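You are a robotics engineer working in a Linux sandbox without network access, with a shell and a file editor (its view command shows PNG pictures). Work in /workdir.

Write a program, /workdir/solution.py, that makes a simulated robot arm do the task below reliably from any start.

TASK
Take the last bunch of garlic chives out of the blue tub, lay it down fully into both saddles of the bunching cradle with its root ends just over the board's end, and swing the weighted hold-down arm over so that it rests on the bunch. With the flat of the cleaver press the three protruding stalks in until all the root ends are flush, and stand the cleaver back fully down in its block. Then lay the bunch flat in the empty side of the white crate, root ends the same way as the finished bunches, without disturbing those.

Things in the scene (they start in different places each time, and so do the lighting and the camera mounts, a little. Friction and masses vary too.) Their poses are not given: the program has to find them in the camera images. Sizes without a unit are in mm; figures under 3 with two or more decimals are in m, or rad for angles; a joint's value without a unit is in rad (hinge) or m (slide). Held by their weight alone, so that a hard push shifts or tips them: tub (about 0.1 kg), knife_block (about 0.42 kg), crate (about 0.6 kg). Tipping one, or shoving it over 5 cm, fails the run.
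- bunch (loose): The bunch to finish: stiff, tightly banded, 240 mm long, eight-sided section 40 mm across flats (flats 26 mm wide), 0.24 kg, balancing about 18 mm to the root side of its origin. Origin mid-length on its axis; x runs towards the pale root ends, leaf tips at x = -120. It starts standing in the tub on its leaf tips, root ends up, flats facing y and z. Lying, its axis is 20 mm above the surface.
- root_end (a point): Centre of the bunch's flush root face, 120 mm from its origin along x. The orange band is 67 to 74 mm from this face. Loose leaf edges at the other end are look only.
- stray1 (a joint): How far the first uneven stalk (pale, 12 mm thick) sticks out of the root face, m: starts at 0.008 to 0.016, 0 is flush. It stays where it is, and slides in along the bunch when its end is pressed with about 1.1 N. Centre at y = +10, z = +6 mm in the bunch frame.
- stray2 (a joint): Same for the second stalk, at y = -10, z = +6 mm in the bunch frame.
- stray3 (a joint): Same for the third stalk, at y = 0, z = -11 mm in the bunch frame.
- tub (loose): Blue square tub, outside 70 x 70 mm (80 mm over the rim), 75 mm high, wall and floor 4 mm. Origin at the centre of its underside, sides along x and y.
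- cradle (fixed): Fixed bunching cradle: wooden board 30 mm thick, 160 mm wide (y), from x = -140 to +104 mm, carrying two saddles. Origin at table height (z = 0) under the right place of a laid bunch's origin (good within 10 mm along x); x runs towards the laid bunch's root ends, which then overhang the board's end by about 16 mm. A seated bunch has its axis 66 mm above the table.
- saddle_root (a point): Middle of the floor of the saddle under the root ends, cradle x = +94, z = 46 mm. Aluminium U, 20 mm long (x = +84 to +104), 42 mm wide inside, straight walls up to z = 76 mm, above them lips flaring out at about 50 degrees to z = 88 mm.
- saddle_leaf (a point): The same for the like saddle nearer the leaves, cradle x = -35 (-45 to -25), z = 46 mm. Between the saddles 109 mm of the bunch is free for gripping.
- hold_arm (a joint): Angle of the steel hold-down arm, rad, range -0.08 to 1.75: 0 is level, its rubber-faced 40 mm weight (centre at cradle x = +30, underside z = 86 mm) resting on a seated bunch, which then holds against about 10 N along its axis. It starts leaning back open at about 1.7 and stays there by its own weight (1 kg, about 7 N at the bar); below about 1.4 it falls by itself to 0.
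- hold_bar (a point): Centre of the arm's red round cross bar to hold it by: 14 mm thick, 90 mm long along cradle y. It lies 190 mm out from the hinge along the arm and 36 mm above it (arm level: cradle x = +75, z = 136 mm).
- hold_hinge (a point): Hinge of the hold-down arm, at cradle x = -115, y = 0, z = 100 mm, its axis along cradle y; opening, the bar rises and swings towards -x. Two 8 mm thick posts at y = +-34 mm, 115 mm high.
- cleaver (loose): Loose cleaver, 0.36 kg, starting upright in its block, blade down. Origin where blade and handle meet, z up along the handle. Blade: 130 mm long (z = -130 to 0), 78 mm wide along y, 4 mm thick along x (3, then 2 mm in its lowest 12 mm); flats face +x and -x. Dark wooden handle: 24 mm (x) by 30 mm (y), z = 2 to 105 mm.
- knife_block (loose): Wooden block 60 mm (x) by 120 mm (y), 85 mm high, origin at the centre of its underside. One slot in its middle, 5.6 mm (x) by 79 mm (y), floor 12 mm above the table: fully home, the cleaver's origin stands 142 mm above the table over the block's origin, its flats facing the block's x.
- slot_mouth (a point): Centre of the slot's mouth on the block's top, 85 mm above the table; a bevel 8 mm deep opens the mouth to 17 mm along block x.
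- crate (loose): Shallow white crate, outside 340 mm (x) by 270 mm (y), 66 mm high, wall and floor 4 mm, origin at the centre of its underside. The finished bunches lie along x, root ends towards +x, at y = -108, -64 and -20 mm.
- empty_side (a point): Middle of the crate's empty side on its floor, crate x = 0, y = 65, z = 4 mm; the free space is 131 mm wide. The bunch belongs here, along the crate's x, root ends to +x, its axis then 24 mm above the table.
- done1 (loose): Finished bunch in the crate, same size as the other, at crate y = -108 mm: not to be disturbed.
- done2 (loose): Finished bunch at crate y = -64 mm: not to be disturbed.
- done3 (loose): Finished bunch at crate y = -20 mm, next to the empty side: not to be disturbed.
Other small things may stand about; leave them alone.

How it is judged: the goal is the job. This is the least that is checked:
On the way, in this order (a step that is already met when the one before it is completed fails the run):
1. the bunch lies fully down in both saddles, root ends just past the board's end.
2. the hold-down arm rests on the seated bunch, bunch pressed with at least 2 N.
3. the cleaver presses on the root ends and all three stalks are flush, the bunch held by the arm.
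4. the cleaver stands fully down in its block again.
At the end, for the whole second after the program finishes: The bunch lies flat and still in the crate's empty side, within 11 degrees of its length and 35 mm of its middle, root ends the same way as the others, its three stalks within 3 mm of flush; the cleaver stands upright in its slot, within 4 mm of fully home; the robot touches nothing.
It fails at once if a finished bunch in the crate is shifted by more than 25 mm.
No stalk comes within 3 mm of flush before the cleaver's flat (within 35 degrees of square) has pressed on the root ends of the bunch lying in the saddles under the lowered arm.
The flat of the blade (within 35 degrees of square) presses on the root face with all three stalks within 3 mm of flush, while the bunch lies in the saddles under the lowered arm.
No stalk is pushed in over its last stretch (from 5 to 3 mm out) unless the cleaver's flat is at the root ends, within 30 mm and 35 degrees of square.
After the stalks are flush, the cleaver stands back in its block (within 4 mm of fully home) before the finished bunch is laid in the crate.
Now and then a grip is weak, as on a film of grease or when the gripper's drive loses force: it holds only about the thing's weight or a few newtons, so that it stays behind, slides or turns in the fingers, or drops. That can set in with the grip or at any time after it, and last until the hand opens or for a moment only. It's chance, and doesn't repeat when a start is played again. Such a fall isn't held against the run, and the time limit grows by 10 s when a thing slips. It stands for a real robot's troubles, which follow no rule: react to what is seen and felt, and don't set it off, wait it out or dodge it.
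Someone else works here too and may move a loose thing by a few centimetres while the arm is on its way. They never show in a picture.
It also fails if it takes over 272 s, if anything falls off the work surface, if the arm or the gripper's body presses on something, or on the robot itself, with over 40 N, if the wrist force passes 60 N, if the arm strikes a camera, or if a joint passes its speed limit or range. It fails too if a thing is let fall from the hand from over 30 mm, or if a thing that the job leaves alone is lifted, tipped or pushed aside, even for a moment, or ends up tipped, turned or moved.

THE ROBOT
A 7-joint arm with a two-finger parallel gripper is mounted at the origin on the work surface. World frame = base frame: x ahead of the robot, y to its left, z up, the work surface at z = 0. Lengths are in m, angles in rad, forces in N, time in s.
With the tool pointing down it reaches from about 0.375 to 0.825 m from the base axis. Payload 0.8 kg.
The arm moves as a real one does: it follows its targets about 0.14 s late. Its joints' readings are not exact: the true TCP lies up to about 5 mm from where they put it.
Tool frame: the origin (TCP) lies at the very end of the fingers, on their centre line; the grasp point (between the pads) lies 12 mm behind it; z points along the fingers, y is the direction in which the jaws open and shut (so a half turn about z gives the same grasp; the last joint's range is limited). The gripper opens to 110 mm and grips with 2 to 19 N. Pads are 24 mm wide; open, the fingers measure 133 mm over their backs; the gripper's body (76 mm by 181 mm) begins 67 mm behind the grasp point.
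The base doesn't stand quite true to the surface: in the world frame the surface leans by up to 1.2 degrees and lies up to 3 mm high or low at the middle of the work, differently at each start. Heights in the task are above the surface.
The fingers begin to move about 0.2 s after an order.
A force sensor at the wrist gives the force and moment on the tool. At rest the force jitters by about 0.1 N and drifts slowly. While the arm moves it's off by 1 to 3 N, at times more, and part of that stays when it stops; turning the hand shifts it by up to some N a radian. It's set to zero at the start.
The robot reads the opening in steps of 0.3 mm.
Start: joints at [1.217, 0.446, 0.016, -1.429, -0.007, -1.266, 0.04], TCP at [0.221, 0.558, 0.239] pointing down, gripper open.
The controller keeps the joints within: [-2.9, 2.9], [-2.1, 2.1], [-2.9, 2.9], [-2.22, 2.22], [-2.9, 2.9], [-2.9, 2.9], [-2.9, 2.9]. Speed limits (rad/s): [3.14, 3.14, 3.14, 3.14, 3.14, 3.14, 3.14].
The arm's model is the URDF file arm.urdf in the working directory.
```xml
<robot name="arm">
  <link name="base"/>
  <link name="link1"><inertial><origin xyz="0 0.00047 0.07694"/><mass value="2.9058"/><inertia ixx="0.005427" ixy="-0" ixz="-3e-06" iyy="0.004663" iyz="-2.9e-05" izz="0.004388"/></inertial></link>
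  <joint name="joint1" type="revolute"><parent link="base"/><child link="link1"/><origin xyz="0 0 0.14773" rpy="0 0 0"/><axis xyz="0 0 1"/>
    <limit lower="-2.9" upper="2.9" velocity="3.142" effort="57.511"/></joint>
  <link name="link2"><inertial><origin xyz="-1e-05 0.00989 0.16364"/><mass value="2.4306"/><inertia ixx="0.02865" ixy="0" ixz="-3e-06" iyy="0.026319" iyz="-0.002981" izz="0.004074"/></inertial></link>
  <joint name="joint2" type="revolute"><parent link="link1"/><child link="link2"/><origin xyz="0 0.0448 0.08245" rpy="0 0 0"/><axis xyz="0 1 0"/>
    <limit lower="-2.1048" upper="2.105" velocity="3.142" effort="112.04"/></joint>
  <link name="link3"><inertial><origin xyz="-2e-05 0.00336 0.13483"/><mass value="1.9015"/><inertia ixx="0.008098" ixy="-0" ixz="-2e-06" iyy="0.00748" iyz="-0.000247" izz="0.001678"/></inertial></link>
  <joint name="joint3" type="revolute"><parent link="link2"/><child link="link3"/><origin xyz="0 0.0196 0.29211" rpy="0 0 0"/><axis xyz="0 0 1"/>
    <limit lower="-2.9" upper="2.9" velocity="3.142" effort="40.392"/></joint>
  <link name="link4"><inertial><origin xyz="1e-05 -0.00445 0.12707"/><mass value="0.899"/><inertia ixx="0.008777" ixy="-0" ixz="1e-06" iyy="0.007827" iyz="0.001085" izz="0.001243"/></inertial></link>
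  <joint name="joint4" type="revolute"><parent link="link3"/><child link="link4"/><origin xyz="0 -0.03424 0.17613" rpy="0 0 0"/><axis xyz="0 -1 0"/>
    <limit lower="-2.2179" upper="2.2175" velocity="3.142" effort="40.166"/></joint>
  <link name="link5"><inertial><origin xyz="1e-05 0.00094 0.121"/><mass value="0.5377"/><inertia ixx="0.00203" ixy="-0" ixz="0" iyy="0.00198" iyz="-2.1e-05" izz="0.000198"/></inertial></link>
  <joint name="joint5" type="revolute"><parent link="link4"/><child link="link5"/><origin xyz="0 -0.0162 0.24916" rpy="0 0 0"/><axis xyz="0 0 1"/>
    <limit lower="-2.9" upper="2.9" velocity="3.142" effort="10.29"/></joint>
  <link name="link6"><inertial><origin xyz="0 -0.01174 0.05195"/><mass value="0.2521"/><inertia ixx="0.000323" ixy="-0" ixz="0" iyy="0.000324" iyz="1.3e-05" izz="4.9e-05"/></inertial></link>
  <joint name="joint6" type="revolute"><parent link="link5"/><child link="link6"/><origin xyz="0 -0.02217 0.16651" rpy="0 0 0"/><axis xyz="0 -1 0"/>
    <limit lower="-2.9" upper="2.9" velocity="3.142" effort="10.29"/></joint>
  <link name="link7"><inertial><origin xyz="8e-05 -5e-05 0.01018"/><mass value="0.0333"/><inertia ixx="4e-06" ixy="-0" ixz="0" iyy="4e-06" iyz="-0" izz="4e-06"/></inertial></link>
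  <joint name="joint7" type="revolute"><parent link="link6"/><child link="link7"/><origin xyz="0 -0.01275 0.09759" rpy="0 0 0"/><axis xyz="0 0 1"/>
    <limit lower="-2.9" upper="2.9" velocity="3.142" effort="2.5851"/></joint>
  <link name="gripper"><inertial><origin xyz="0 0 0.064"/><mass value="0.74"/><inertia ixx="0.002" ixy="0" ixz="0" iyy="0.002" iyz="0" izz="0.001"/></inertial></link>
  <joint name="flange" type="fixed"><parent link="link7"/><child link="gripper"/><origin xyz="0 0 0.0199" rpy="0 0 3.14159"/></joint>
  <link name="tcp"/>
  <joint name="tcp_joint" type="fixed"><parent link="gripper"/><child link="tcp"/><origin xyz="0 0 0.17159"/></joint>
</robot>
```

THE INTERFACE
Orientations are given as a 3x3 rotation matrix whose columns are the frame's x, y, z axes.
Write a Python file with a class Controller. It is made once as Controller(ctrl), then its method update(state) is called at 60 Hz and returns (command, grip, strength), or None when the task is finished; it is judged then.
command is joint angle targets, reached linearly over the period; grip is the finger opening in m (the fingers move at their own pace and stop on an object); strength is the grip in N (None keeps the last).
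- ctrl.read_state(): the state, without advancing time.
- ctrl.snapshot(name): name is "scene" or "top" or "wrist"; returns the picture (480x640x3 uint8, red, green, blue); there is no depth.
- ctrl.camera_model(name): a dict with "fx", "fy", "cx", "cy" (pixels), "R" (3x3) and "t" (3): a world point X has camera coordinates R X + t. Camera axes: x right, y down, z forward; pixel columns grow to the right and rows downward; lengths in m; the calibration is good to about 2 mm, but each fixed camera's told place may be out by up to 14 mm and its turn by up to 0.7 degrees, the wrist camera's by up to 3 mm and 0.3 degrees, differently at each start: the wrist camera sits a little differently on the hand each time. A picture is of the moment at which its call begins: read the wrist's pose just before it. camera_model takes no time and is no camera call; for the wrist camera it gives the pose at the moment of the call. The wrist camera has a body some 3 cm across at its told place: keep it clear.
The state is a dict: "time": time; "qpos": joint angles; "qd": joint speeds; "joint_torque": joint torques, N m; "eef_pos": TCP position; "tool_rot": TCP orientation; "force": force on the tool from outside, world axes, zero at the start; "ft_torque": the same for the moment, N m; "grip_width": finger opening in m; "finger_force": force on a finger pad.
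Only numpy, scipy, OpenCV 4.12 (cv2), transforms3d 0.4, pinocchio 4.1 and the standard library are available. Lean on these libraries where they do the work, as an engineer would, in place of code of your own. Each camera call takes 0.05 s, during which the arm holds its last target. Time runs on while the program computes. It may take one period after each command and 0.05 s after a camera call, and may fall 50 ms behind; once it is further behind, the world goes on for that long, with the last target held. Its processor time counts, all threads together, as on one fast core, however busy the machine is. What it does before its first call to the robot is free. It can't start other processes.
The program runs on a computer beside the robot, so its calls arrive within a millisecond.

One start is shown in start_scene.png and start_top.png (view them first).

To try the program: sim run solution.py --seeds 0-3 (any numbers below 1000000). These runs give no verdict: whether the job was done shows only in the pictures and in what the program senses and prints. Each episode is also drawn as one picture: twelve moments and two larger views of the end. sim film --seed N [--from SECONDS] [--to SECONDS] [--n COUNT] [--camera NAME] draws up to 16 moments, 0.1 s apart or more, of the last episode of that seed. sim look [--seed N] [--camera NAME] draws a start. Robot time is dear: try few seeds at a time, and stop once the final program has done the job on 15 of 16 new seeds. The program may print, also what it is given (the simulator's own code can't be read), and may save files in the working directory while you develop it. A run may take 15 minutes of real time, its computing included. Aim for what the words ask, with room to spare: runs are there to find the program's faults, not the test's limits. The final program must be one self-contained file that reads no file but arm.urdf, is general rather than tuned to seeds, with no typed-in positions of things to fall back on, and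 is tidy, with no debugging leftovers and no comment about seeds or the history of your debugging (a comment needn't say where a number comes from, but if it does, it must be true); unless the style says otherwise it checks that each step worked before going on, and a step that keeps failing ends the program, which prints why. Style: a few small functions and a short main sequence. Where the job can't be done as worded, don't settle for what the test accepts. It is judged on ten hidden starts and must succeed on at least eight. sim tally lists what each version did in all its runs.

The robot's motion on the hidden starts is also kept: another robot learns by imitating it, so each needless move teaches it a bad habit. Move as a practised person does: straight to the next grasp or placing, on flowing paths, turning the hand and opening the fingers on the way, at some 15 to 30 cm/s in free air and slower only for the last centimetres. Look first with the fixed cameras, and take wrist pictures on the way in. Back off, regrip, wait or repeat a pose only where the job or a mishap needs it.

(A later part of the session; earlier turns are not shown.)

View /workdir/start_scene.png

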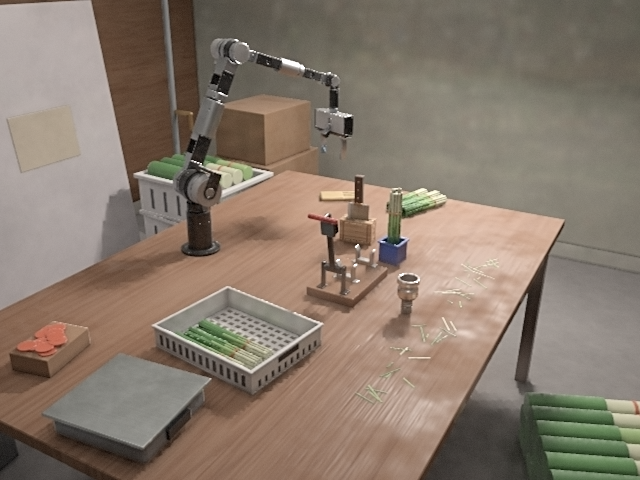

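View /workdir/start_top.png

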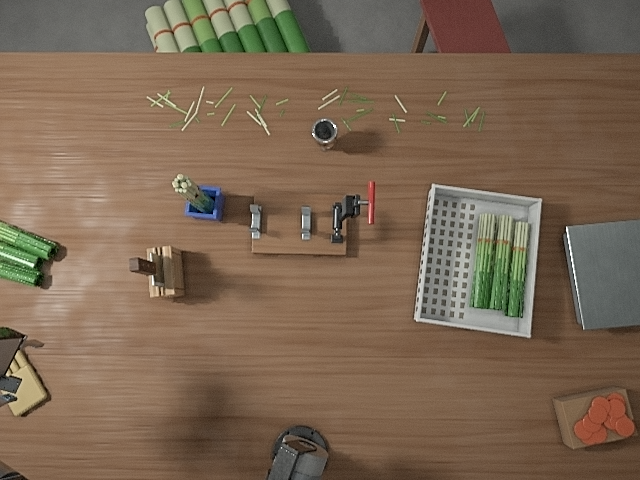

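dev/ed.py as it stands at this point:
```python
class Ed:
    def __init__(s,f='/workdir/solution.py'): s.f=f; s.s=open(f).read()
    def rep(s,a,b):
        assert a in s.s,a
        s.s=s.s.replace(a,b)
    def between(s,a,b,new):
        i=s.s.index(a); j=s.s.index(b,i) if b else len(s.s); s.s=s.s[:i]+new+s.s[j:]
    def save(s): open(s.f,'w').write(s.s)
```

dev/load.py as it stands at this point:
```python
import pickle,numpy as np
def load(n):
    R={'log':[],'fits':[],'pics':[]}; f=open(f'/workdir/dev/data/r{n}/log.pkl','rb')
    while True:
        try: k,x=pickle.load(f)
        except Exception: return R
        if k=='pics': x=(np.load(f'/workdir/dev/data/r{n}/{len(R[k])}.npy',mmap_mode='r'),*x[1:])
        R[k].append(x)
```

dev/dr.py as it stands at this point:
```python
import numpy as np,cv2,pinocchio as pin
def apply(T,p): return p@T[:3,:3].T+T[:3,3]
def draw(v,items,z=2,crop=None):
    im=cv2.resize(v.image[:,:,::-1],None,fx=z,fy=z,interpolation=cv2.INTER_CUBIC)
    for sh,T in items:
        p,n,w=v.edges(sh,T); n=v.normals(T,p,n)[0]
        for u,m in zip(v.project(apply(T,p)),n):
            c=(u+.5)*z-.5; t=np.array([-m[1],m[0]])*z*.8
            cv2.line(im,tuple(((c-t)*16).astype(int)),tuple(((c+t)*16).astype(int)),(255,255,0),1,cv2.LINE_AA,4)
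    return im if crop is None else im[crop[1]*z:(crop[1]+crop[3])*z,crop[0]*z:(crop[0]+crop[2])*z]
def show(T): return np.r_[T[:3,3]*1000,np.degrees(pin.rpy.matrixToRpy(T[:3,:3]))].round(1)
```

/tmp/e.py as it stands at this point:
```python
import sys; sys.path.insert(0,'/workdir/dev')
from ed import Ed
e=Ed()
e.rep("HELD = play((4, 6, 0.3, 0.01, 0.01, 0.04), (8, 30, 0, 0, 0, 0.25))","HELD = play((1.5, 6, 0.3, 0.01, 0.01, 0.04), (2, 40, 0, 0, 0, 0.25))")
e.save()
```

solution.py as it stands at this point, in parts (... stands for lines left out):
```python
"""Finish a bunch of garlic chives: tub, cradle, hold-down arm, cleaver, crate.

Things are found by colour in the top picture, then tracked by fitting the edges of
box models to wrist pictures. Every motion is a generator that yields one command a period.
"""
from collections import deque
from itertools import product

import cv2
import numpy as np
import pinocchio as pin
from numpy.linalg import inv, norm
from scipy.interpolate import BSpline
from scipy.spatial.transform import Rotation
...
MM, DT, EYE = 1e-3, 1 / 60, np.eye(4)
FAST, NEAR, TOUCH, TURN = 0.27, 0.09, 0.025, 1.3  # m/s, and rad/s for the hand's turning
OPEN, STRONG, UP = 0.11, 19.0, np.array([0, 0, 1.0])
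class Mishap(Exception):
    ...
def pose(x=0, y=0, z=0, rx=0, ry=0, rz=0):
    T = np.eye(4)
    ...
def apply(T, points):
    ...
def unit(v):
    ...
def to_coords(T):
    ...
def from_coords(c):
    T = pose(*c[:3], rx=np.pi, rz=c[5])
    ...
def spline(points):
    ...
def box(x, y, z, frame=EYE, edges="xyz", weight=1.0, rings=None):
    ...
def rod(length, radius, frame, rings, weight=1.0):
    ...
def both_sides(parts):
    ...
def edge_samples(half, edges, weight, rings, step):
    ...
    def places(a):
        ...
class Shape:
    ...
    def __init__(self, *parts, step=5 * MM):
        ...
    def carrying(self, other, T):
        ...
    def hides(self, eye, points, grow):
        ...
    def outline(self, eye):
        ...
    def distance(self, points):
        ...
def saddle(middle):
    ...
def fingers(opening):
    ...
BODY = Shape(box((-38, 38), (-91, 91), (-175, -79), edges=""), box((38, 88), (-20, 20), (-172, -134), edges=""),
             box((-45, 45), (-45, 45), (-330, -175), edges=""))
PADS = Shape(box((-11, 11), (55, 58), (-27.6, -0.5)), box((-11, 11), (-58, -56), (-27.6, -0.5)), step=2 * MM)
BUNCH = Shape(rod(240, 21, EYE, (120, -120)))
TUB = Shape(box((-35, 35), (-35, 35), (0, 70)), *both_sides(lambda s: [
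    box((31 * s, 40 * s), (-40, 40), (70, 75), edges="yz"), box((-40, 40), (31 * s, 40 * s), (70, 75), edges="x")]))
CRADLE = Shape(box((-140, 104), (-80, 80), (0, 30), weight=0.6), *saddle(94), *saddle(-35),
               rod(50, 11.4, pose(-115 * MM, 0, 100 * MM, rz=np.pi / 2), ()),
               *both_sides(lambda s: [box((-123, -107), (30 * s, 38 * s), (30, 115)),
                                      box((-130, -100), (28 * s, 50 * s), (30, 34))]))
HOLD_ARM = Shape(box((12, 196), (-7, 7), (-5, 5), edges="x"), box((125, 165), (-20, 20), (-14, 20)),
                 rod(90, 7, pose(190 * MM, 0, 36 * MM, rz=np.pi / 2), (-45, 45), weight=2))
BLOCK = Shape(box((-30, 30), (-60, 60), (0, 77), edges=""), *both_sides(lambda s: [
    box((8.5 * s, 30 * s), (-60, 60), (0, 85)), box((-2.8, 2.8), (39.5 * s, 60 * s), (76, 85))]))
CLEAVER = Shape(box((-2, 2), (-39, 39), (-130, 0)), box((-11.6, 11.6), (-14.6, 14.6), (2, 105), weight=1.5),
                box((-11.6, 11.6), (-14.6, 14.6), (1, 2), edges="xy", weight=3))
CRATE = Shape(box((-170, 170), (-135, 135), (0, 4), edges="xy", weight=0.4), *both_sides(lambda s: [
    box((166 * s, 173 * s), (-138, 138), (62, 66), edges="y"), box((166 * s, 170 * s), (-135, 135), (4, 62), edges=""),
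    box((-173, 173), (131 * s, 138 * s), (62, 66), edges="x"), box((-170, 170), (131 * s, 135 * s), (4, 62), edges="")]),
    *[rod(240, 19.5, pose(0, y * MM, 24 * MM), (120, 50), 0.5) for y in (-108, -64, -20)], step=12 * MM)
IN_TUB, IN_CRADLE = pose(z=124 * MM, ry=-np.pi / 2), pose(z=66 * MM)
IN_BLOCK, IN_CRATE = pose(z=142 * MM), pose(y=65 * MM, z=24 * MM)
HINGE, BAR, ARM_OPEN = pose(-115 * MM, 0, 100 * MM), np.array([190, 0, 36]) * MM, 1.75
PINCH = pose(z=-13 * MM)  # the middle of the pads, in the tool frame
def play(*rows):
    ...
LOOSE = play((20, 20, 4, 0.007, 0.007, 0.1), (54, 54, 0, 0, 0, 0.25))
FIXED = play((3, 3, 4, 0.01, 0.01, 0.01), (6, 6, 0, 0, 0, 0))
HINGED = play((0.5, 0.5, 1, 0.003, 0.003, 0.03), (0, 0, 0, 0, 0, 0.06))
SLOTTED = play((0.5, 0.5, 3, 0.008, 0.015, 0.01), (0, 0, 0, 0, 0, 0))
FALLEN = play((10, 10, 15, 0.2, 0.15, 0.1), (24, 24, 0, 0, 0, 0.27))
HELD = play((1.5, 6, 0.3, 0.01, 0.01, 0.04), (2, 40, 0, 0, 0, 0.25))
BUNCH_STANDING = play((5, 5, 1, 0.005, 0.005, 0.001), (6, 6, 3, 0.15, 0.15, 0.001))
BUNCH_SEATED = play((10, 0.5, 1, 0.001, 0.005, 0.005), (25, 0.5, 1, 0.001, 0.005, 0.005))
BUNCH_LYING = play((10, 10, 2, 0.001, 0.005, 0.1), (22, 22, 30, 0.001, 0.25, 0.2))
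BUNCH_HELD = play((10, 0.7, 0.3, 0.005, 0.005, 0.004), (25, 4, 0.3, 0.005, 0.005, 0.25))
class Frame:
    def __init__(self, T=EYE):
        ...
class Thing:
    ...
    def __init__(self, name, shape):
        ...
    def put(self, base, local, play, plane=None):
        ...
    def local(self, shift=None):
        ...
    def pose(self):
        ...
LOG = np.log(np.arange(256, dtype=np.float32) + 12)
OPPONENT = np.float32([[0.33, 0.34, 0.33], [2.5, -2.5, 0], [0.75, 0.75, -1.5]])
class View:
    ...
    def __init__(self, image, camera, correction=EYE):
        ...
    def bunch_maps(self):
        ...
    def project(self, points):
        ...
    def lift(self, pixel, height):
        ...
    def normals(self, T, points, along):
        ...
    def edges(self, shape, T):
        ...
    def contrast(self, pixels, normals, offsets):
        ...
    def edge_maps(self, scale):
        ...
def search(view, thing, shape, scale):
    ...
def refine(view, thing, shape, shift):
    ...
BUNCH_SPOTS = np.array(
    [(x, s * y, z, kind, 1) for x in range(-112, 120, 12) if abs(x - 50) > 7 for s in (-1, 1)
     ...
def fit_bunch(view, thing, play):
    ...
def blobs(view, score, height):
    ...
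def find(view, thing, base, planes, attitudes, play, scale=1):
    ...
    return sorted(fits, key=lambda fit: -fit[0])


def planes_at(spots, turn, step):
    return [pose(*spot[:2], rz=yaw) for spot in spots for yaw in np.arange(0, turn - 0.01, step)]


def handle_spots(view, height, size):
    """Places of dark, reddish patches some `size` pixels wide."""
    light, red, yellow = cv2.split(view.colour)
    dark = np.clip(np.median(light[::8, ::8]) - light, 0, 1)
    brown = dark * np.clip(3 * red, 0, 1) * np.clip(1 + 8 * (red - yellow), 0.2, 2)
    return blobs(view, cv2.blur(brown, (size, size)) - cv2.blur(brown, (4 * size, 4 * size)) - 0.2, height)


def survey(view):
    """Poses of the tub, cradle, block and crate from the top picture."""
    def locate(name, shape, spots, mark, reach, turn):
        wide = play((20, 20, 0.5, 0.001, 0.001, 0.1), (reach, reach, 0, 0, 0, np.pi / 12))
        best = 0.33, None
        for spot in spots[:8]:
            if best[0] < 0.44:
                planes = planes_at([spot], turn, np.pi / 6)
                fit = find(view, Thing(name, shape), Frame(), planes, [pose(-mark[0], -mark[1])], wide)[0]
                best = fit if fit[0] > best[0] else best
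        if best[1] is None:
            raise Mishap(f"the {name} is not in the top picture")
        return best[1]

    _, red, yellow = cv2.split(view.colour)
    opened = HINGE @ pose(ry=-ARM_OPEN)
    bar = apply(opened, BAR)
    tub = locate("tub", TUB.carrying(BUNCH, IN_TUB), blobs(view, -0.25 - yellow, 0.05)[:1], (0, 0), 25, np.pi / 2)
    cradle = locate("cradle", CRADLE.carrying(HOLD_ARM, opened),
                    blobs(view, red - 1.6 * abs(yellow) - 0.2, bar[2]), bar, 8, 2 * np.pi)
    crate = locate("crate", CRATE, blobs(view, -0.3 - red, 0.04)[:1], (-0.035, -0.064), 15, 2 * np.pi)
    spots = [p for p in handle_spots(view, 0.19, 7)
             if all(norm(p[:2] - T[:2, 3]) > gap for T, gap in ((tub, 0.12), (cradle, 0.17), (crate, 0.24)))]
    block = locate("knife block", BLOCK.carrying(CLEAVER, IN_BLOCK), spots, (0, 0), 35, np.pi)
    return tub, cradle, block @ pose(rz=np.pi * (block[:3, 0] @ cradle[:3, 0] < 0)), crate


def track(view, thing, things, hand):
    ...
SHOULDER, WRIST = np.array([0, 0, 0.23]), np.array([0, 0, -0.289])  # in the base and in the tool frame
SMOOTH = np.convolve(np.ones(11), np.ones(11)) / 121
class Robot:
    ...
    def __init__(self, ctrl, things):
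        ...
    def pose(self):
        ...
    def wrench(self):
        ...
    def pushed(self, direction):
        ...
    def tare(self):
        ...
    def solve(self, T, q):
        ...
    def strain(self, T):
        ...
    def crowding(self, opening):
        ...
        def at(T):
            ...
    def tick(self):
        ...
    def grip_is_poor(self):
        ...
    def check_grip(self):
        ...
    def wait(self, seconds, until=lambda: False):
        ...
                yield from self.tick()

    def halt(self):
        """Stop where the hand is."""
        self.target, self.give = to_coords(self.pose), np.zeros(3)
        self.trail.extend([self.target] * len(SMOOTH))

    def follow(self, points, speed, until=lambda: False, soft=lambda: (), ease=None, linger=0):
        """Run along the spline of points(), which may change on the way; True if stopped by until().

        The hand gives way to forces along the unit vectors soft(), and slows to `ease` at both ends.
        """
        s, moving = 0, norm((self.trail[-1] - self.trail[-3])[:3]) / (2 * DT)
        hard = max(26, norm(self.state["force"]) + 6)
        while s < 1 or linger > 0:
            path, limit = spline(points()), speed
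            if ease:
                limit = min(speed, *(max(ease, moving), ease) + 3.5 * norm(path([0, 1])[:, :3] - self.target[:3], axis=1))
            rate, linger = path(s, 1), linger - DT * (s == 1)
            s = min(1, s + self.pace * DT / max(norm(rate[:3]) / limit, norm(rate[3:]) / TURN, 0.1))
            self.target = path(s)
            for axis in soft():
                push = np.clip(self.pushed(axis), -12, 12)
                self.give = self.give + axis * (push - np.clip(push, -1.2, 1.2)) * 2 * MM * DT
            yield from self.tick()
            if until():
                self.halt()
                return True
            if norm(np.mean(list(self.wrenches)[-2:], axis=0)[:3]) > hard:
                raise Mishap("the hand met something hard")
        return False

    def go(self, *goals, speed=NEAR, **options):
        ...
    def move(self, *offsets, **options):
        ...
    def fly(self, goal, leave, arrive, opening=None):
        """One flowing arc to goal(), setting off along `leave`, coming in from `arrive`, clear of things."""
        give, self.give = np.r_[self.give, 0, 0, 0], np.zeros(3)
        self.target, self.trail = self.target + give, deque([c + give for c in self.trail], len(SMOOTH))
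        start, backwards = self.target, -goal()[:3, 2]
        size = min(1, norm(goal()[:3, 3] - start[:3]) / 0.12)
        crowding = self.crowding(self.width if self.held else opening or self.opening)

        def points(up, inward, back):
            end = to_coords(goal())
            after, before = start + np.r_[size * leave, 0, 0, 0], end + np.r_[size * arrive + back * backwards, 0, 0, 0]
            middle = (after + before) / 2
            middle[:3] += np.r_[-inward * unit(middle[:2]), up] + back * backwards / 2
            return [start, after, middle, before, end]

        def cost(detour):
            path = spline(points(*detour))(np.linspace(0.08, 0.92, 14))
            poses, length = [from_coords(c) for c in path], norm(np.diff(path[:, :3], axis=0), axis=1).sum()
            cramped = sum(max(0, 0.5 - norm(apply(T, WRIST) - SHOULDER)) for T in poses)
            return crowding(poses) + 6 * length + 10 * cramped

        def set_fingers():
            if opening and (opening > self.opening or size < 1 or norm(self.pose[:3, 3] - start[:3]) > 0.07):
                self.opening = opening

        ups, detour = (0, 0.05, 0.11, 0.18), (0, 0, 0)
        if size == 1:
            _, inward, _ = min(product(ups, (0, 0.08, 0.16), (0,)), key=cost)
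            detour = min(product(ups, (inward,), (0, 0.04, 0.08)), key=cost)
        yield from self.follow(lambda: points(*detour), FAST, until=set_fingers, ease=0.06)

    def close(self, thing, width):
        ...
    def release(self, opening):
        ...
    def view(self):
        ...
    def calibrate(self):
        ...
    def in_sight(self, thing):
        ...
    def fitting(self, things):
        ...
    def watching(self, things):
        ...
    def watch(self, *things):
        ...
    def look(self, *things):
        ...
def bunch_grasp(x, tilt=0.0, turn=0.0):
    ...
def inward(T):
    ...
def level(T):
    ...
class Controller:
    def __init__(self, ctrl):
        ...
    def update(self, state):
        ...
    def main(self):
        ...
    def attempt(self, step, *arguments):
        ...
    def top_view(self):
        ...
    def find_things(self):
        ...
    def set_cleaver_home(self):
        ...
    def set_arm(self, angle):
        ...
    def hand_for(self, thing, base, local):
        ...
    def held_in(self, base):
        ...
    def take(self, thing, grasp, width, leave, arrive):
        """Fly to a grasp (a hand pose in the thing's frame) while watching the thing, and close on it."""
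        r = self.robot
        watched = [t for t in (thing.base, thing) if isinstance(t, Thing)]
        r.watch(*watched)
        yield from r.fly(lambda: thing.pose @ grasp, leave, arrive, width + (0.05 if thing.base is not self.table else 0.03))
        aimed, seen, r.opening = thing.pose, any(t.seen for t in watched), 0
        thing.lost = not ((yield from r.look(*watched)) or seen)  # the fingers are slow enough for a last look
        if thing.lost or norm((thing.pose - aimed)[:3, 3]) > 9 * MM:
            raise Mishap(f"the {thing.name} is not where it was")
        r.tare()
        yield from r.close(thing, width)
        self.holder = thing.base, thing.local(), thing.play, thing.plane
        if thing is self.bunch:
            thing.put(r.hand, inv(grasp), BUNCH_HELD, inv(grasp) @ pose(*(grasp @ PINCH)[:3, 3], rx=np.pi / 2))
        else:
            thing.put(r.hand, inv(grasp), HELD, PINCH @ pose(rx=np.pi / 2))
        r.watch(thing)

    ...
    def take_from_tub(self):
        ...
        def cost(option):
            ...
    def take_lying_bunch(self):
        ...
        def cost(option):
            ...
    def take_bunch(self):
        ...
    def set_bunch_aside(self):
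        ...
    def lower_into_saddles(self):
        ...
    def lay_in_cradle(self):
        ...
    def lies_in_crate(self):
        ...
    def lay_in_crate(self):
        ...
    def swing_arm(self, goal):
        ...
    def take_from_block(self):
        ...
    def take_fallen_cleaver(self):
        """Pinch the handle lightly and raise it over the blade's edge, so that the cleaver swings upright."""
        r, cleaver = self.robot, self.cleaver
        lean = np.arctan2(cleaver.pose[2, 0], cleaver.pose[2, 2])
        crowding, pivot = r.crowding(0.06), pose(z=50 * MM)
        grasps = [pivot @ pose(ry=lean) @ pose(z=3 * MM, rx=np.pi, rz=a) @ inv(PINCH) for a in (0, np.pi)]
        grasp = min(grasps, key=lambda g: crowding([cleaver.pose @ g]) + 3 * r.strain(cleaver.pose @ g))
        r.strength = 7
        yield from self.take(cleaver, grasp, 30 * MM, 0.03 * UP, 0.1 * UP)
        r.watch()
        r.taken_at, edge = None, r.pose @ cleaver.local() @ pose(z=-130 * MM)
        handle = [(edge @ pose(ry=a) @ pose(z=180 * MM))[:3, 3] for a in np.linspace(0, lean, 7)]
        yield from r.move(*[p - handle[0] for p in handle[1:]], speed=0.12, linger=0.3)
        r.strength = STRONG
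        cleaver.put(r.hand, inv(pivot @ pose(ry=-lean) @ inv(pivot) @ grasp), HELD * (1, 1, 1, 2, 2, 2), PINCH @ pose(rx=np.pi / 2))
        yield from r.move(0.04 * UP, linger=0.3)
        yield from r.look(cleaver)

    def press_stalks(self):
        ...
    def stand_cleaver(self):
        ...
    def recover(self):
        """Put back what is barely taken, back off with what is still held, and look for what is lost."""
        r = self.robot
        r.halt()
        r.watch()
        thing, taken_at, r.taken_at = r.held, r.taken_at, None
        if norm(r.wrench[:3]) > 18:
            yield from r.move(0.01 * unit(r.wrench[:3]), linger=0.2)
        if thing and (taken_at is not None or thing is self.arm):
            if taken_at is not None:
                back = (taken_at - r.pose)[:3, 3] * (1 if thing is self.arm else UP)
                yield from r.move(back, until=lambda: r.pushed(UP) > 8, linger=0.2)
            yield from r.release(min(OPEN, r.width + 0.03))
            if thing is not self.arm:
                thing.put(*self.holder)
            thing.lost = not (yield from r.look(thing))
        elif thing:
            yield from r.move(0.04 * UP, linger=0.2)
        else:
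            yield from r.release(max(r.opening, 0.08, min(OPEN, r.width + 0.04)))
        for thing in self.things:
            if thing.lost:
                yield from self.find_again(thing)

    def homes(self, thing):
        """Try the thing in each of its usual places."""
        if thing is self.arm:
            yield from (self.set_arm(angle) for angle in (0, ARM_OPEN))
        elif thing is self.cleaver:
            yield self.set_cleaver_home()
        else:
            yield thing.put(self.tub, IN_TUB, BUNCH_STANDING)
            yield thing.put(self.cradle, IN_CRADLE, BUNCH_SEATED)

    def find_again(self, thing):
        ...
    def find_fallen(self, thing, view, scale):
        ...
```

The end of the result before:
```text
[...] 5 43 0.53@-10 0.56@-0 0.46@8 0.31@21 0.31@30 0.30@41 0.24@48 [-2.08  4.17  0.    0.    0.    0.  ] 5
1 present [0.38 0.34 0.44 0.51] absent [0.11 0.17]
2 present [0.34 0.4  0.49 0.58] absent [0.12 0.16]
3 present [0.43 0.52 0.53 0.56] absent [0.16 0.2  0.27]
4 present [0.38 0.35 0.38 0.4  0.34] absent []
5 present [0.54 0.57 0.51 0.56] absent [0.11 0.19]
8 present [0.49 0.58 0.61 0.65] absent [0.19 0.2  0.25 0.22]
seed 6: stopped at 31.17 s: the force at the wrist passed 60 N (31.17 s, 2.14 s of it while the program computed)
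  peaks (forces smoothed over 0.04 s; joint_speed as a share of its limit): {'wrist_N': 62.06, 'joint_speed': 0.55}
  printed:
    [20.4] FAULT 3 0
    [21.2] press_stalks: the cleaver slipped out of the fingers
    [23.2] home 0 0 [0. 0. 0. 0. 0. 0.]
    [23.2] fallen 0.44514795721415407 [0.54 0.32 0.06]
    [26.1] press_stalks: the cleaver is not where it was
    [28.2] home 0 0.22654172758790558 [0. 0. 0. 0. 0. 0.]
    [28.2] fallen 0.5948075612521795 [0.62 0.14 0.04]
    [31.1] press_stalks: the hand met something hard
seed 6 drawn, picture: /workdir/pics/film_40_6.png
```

```bash
cd /workdir && python3 dev/an.py 6 fits 20 32; python3 dev/an.py 6 pics 20.5 32 2; sim film --seed 6 --from 20.5 --to 31.1 --n 12 --camera top
```

View /workdir/m2.png

```text
20.3 p30 cleaver  q=0.50 [491.  299.2 290.2  -0.3  -0.6  79.6] [ 0.2  2.   0.4  0.  -0.4 -0.5]
20.4 p30 cradle   q=0.30 [591.3  -6.7  -0.4   0.1  -0.1  88.7] [ 2.3  5.9 -0.4  0.1  0.1 -0.1]
20.7 p31 cleaver  q=0.45 [552.7 213.6 252.3  -5.   -0.7  84.2] [ 2.  43.4 -0.   0.1 -0.  -5. ]
20.8 p31 cradle   q=0.50 [592.8  -6.7  -0.4   0.8   0.   88.5] [ 3.8  6.  -0.4 -0.   0.8 -0.3]
21.1 p32 cleaver  q=0.12 [592.2 148.6 209.2  -2.4   0.   87.4] [ 2.  43.4 -0.   0.1 -0.  -5. ]
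21.1 p32 cradle   q=0.47 [592.2  -6.3   0.    0.9   0.   88.6] [ 3.2  6.4  0.  -0.   0.9 -0.2]
23.1 p33 tub      q=0.58 [586.4 307.1   3.2  -0.    0.1  -6. ] [ -9.1  54.1   3.2  -0.    0.1 -23.9]
24.1 p35 cleaver  q=0.14 [ 541.7  327.2   55.5    6.3   71.9 -176.1] [0. 0. 0. 0. 0. 0.]
24.4 p36 cleaver  q=0.13 [ 541.7  327.2   55.5    6.3   71.9 -176.1] [0. 0. 0. 0. 0. 0.]
24.8 p37 cleaver  q=0.17 [ 541.7  327.2   55.5    6.3   71.9 -176.1] [0. 0. 0. 0. 0. 0.]
25.2 p38 cleaver  q=0.19 [ 541.7  327.2   55.5    6.3   71.9 -176.1] [0. 0. 0. 0. 0. 0.]
25.6 p39 cleaver  q=0.14 [ 541.7  327.2   55.5    6.3   71.9 -176.1] [0. 0. 0. 0. 0. 0.]
26.0 p41 cleaver  q=0.13 [ 541.7  327.2   55.5    6.3   71.9 -176.1] [0. 0. 0. 0. 0. 0.]
28.1 p42 tub      q=0.58 [588.8 307.2   3.9   0.   -0.   -5.9] [ -6.7  54.2   3.9   0.   -0.  -23.7]
28.2 p42 knife bl q=0.50 [429.7 380.9   0.7   0.1  -0.   75.4] [-4.  -3.1  2.3  0.   0.1  2. ]
28.2 p43 cleaver  q=0.23 [430.  380.8 142.7   0.1  -0.   75.4] [0. 0. 0. 0. 0. 0.]
29.0 p44 cleaver  q=0.62 [624.2 149.   35.6  -2.1  73.8 -55.8] [ 0.3 -0.5 -1.4 -1.9  0.6 -0.4]
29.4 p45 cleaver  q=0.63 [624.3 148.4  34.   -0.3  75.1 -54.1] [ 0.4 -0.7 -2.9 -1.4  1.9 -0.5]
29.8 p46 cleaver  q=0.60 [623.5 149.1  36.3  -4.1  73.5 -57.8] [-0.1 -1.3 -0.7 -2.5  0.4 -0.6]
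30.2 p47 cleaver  q=0.58 [623.4 147.5  24.8  -7.6  78.4 -61.4] [ -0.4  -2.4 -12.1  -2.9   5.3  -0.8]
30.6 p48 cleaver  q=0.53 [624.6 143.3  28.6  -4.4  80.1 -59.2] [ 3.1 -3.6 -8.2 -2.1  7.  -1.6]
30.9 p49 cleaver  q=0.52 [625.6 142.7  32.   -2.1  78.9 -56.4] [ 4.6 -3.1 -4.9 -1.7  5.7 -1. ]
picture: /workdir/pics/part_1_6.png
```

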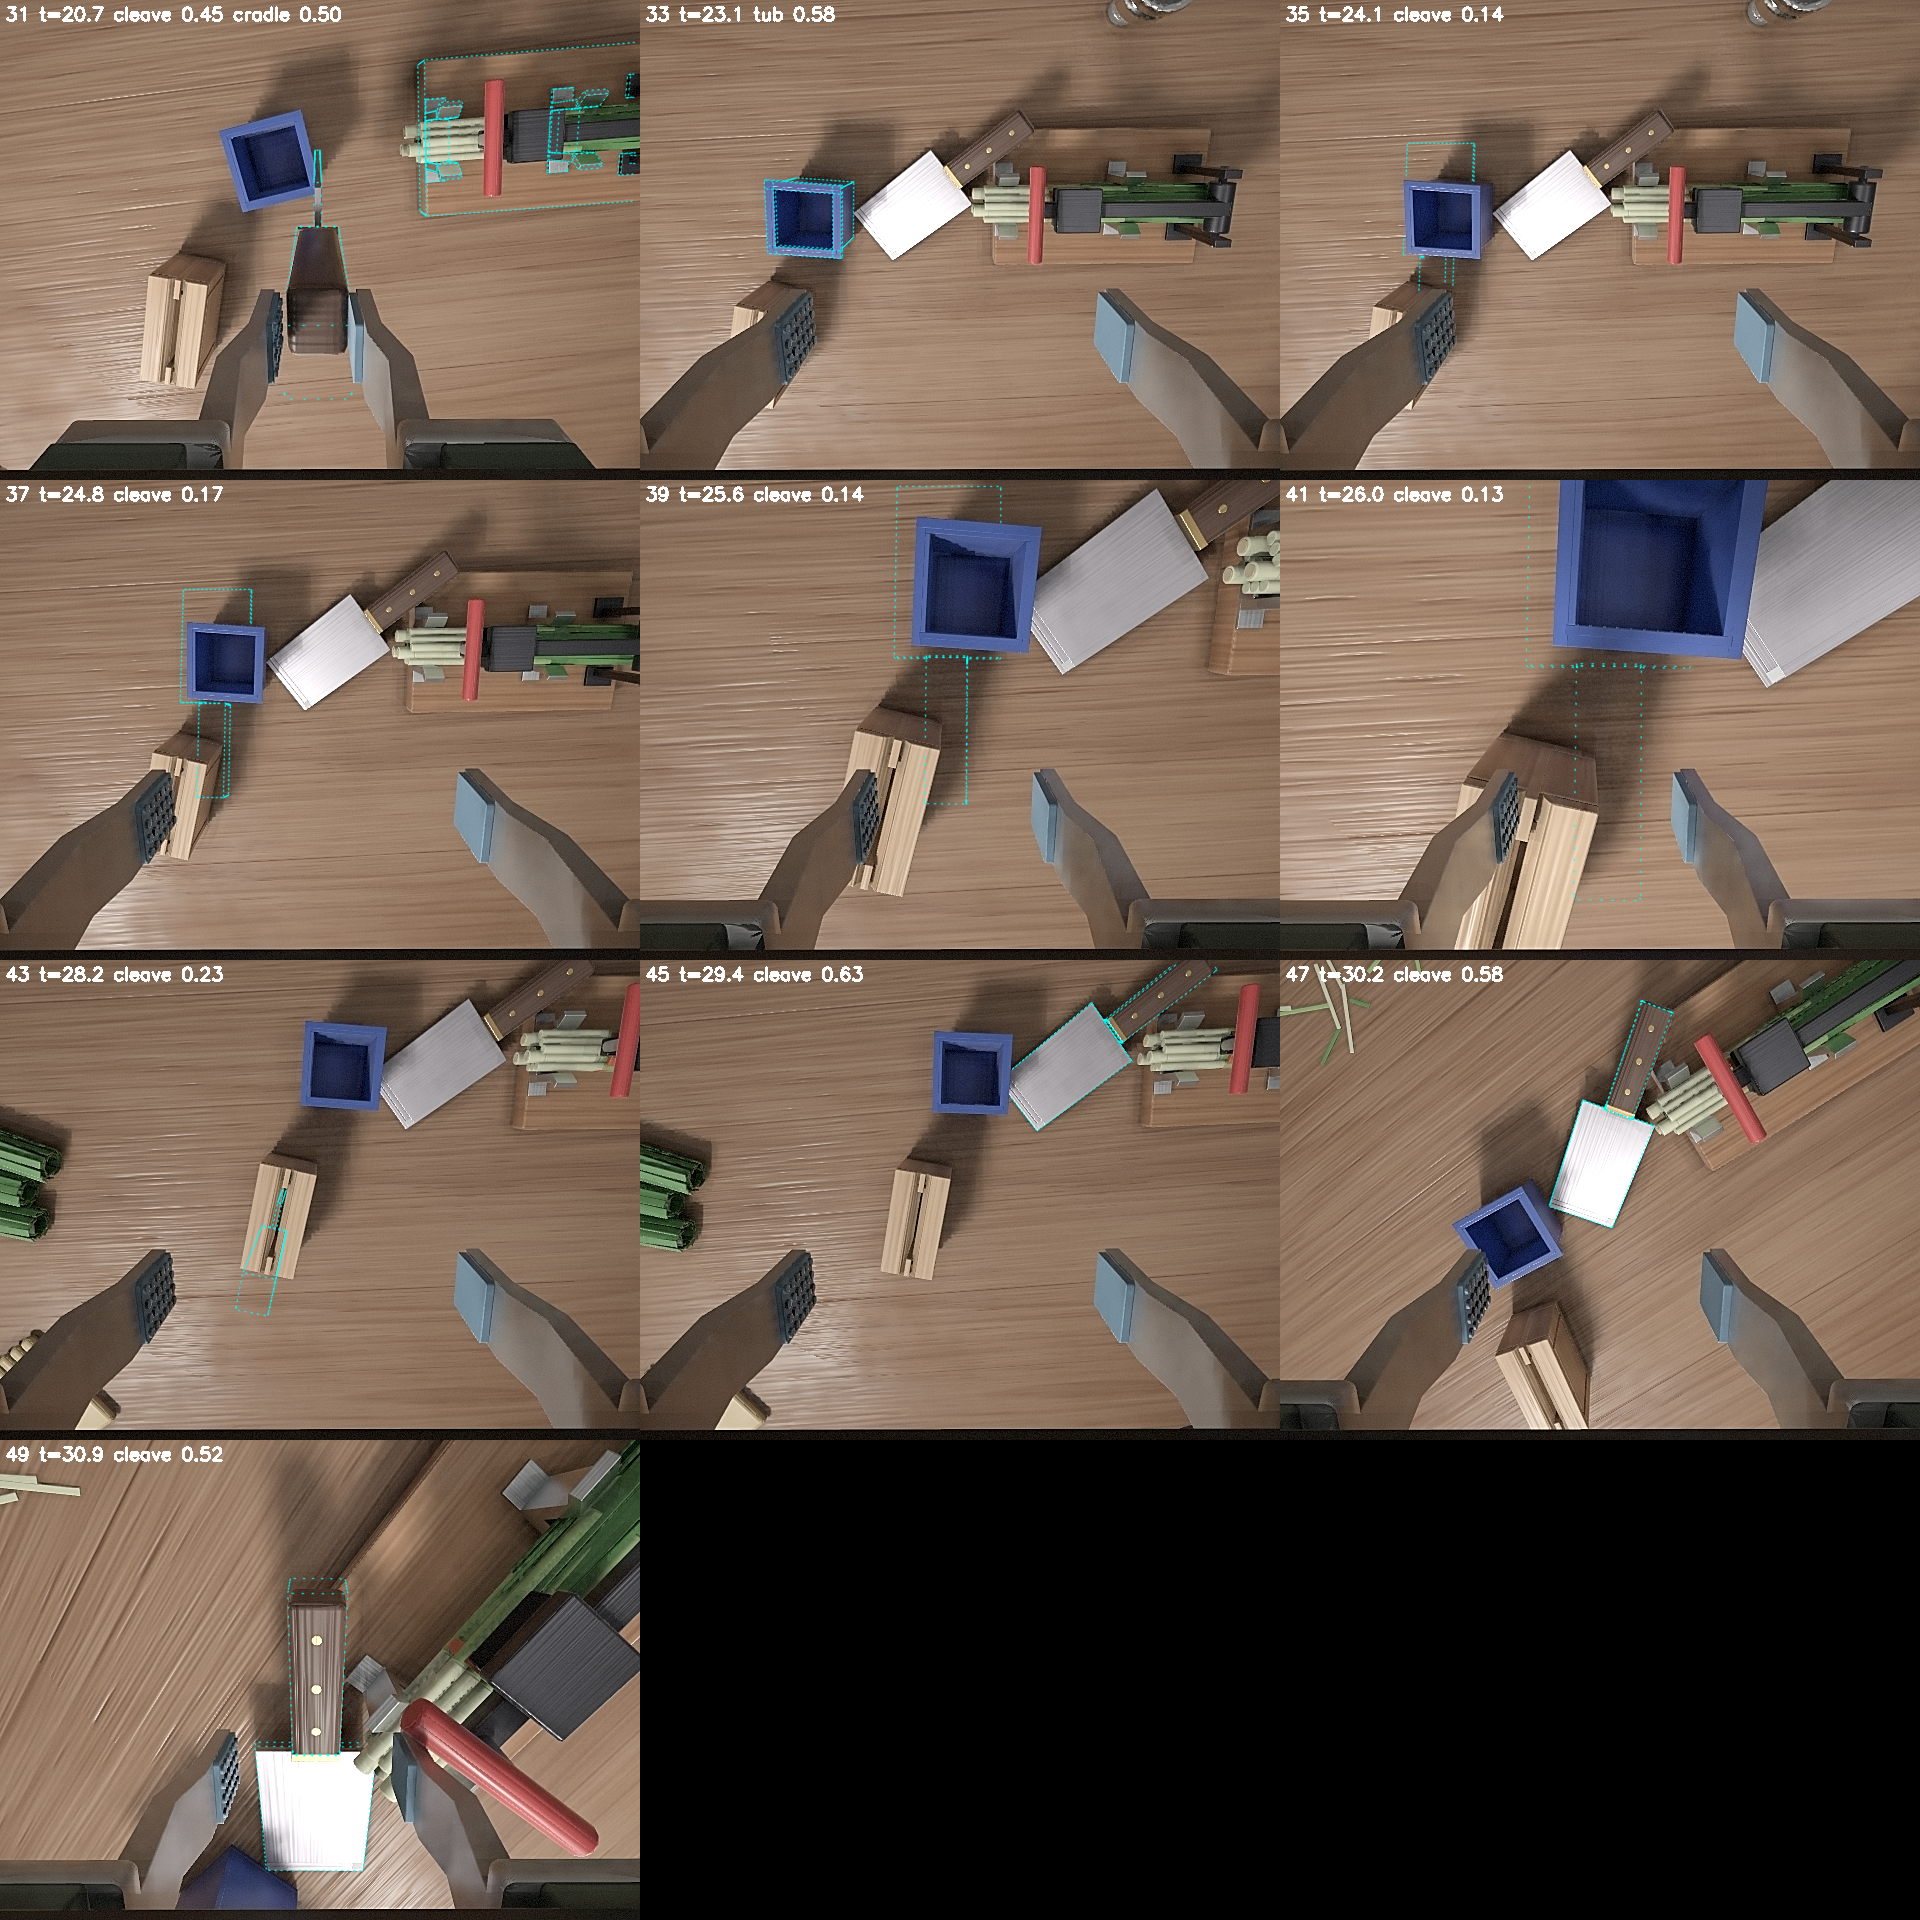

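```bash
cd /workdir && wc -l solution.py && cat dev/cfg.json && grep -n "^HELD\|^CLEAVER\|under_way" solution.py && python3 dev/an.py 6 plot 28 32; sim tally
```

View /workdir/pics/part_1_6.png

```text
1146 solution.py
{"faults":[[3,1.5,0.6,0,0]],"stop":32}
169:CLEAVER = Shape(box((-2, 2), (-39, 39), (-130, 0)), box((-11.6, 11.6), (-14.6, 14.6), (2, 105), weight=1.5),
192:HELD = play((1.5, 6, 0.3, 0.01, 0.01, 0.04), (2, 40, 0, 0, 0, 0.25))
694:            under_way = self.taken_at is None or norm((self.pose - self.taken_at)[:3, 3]) > 17 * MM
695:            if under_way and any(map(self.in_sight, things)):
version 1, dev/grab.py: 2 runs, on seeds 0-1; peak wrist force 0 N, highest fall 0 mm, largest shift of a thing to be left alone 0 mm
version 2, dev/grab.py: 20 runs, on seeds 0-19; peak wrist force 0 N, highest fall 0 mm, largest shift of a thing to be left alone 0 mm
version 3, dev/e1.py: 1 runs, on seeds 0; peak wrist force 1 N, highest fall 0 mm, largest shift of a thing to be left alone 0 mm
version 4, dev/e2.py: 1 runs, on seeds 0; peak wrist force 1 N, highest fall 0 mm, largest shift of a thing to be left alone 0 mm
version 5, dev/wrap.py: 1 runs, on seeds 0; peak wrist force 56 N, highest fall 0 mm, largest shift of a thing to be left alone 17 mm
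version 6, dev/wrap.py: 2 runs, on seeds 0; peak wrist force 23 N, highest fall 4 mm, largest shift of a thing to be left alone 0 mm
version 7, dev/wrap.py: 11 runs, on seeds 1-3,5,8; peak wrist force 55 N, highest fall 18 mm, largest shift of a thing to be left alone 17 mm
version 8, dev/wrap.py: 2 runs, on seeds 4,6; peak wrist force 62 N, highest fall 146 mm, largest shift of a thing to be left alone 51 mm
The program as it stands hasn't run.
```

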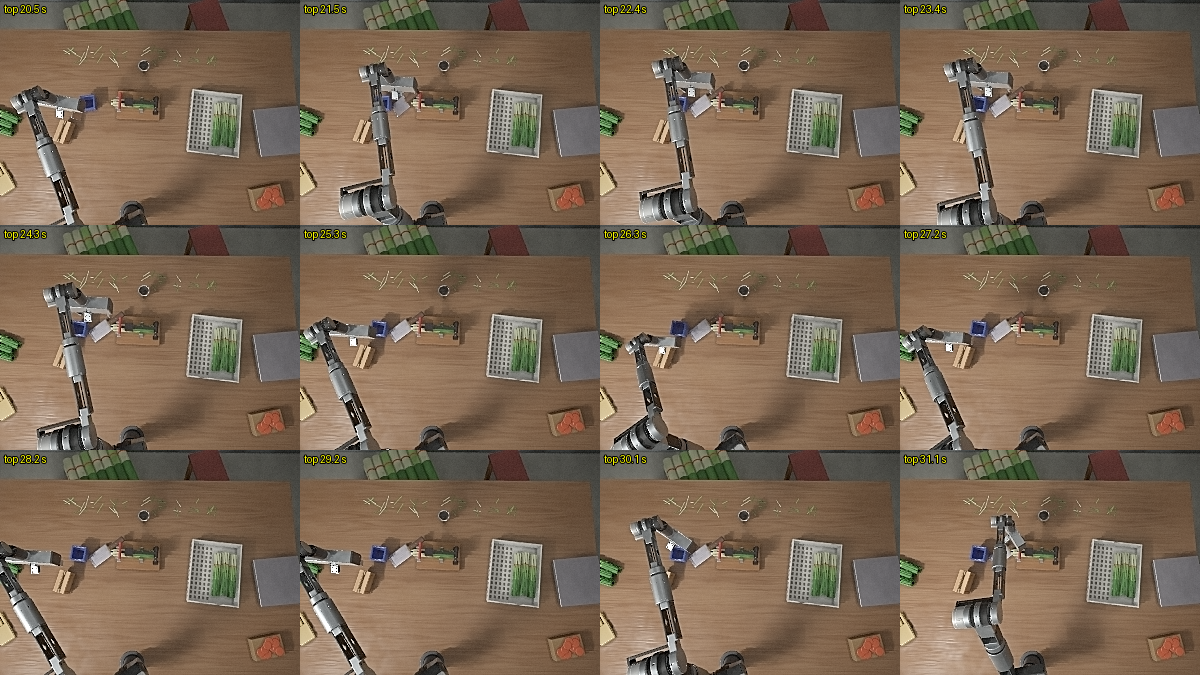

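```bash
cd /workdir && cat > /tmp/e.py <<'EOF'
import sys; sys.path.insert(0,'/workdir/dev')
from ed import Ed
e=Ed()
e.between('def handle_spots','def survey','''def handle_spots(view):
    """Places of small, dark, reddish patches, at the height of the standing cleaver's handle."""
    light, red, yellow = cv2.split(view.colour)
    dark = np.clip(np.median(light[::8, ::8]) - light, 0, 1)
    brown = dark * np.clip(3 * red, 0, 1) * np.clip(1 + 8 * (red - yellow), 0.2, 2)
    return blobs(view, cv2.blur(brown, (7, 7)) - cv2.blur(brown, (28, 28)) - 0.2, 0.19)


def blade_spots(view, scale):
    """Places of wide grey patches that are not the hand."""
    grey = cv2.blur(np.float32(abs(view.colour[..., 1:]).max(2) < 0.2), (9 * scale, 9 * scale))
    spots = blobs(view, grey - 0.9, 0.015)
    return [p for p in spots if not (view.blockers and view.blockers.hides(view.eye, p[None], 0).any())]


''')
e.rep("handle_spots(view, 0.19, 7)","handle_spots(view)")
e.rep("ease=None, linger=0):","ease=None, linger=0, hard=26):")
e.rep('''        hard = max(26, norm(self.state["force"]) + 6)''','''        hard = max(hard, norm(self.state["force"]) + 6)''')
e.rep("yield from self.follow(lambda: points(*detour), FAST, until=set_fingers, ease=0.06)","yield from self.follow(lambda: points(*detour), FAST, until=set_fingers, ease=0.06, hard=18)")
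e.rep('''        r.watch(*watched)
        yield from r.fly(lambda: thing.pose @ grasp, leave, arrive, width + (0.05 if thing.base is not self.table else 0.03))
''','''        r.watch(*watched)
        if thing.base is self.table:  # it fell, and may lie among other things
            yield from r.fly(lambda: pose(z=0.07) @ thing.pose @ grasp, leave, arrive, width + 0.022)
            yield from r.follow(lambda: [r.trail[0], to_coords(thing.pose @ grasp)], 0.04, hard=12)
        else:
            yield from r.fly(lambda: thing.pose @ grasp, leave, arrive, width + 0.05)
''')
e.rep('''            yield from r.follow(lambda: [r.trail[0], to_coords(thing.pose @ grasp)], 0.04, hard=12)
''','''            above = r.target
            yield from r.follow(lambda: [above, to_coords(thing.pose @ grasp)], 0.04, hard=12)
''')
e.between('''        crowding, pivot = r.crowding(0.06)''','''        r.strength = 7''','''        crowding = r.crowding(0.052)
        at = lambda z, turn, lean: pose(z=z, ry=lean) @ pose(z=3 * MM, rx=np.pi, rz=turn) @ inv(PINCH)

        def cost(option):
            T = cleaver.pose @ at(*option, lean)
            return crowding([T]) + 3 * r.strain(T) + 10 * option[0]

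        z, turn = min(product((0.05, 0.07, 0.09), (0, np.pi)), key=cost)
        grasp = at(z, turn, lean)
''')
e.rep("pose(z=180 * MM))[:3, 3] for a","pose(z=0.13 + z))[:3, 3] for a")
e.rep("inv(pivot @ pose(ry=-lean) @ inv(pivot) @ grasp), HELD * (1, 1, 1, 2, 2, 2), PINCH","inv(at(z, turn, 0)), HELD * (3, 1, 1, 2, 2, 2), PINCH")
e.rep("        if norm(r.wrench[:3]) > 18:","        if norm(r.wrench[:3]) > 12:")
e.between('    def homes(self, thing):',None,'''    def at_home(self, thing):
        """Look for a lost thing in its usual places, and leave it in the likeliest."""
        r = self.robot
        homes = {self.arm: [partial(self.set_arm, angle) for angle in (0, ARM_OPEN)],
                 self.cleaver: [self.set_cleaver_home],
                 self.bunch: [partial(thing.put, self.tub, IN_TUB, BUNCH_STANDING),
                              partial(thing.put, self.cradle, IN_CRADLE, BUNCH_SEATED)]}[thing]
        yield from r.wait(0.4)
        yield from r.look(self.tub, self.block, self.crate)
        view = r.view()
        hand = view.blockers

        def quality(home):
            home()
            list(track(view, thing, self.things, hand))
            print("home", thing.quality, thing.shift)
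            return thing.quality

        return quality(max(homes, key=quality)) > (0.72 if thing is self.bunch else 0.32)

    def find_again(self, thing):
        """Find a lost thing in a usual place; failing that, rise and look down for it."""
        r = self.robot
        if (yield from self.at_home(thing)):
            return
        over = r.target * (1, 1, 0, 0, 0, 1) + (0, 0, 0.36, 0, 0, 0.7 * (r.target[2] > 0.35))
        if thing is self.arm:
            over = to_coords(self.cradle.pose @ pose(-0.09, 0, 0.36, rx=np.pi))
        over[:2] = unit(over[:2]) * np.clip(norm(over[:2]), 0.48, 0.66)
        yield from r.fly(lambda: from_coords(over), 0.08 * UP - 0.04 * r.pose[:3, 2], 0 * UP, OPEN)
        if (yield from self.at_home(thing)):
            return
        if thing is self.arm or not (self.lies_about(thing, r.view(), 3) or self.lies_about(thing, self.top_view(), 1)):
            raise Mishap(f"the {thing.name} is nowhere to be seen")

    def lies_about(self, thing, view, scale):
        """Look for the fallen bunch or cleaver in one picture, leaving out the finished bunches."""
        if thing is self.bunch:
            spots, good, loose = blobs(view, view.bunch_maps()[1] - 0.7, 0.04), 0.7, BUNCH_LYING
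            attitudes = [pose(0.035, 0, 0.02)]
        else:
            spots, good, loose = blade_spots(view, scale), 0.52, FALLEN
            attitudes = [pose(z=0.002 + 0.065 * np.sin(a), ry=np.pi / 2 - a) @ pose(z=0.065) for a in (0.07, 0.3, 0.6)]
        planes = planes_at([apply(inv(self.table.pose), p) for p in spots[:4]], 2 * np.pi, np.pi / 6)
        for quality, local in find(view, thing, self.table, planes, attitudes, loose, scale):
            in_crate = inv(self.crate.local()) @ local
            print("fallen", quality, local[:3, 3])
            if quality > good and (abs(in_crate[:3, 3] - (0, -0.064, 0.02)) > (0.1, 0.066, 0.025)).any():
                axis = local[:3, 0 if thing is self.bunch else 2]
                plane = pose(*local[:2, 3], 0.02, rz=np.arctan2(axis[1], axis[0]))
                if thing is self.bunch:
                    thing.put(self.table, plane, loose, plane)
                    thing.shift[2:5] = local[2, 3] - 0.02, 0, -np.arcsin(axis[2])
                else:
                    thing.put(self.table, local, loose, plane)
                return True
        return False
''')
e.rep('''                yield from self.find_again(thing)
''','''                yield from self.find_again(thing)
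                thing.lost = False
''')
e.rep("from itertools import product","from functools import partial\nfrom itertools import product")
e.save()
EOF
python3 /tmp/e.py; cat > dev/t17.py <<'EOF'
import sys; sys.path[:0]=['.','dev']
import solution as S; from solution import *; from load import load; import time,pickle
from dr import show
np.set_printoptions(suppress=True,linewidth=220,precision=3)
R=load(6); d=pickle.load(open('dev/data/s6.pkl','rb'))
class C:
    read_state=lambda s:d['state']; snapshot=lambda s,n:d[n][0]; camera_model=lambda s,n:d[n][1]
Robot.calibrate=lambda s:None
c=Controller(C()); c.find_things()
for p in (34,43):
    im,cam,ar,t=R['pics'][p]; v=View(im,cam,*ar); st=[l for l in R['log'] if l['st']['time']<=t+1e-6][-1]['st']
    v.blockers=Shape().carrying(fingers(.11),pin.SE3(st['tool_rot'],st['eef_pos']).homogeneous)
    t0=time.time(); print(np.array(blade_spots(v,3))); print(c.lies_about(c.cleaver,v,3),show(c.cleaver.pose),time.time()-t0)
EOF
python3 dev/t17.py
```

```text
[[ 0.586  0.197  0.015]
 [ 0.575 -0.005  0.015]
 [ 0.565 -0.174  0.015]]
fallen 0.5812586933454807 [0.623 0.148 0.034]
True [622.7 147.6  34.3  -2.7  76.4 -56.4] 0.44838786125183105
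[[0.591 0.193 0.015]]
fallen 0.6042360847788537 [0.624 0.149 0.035]
True [624.3 148.9  35.3  -2.2  73.7 -55.9] 0.2030019760131836
```

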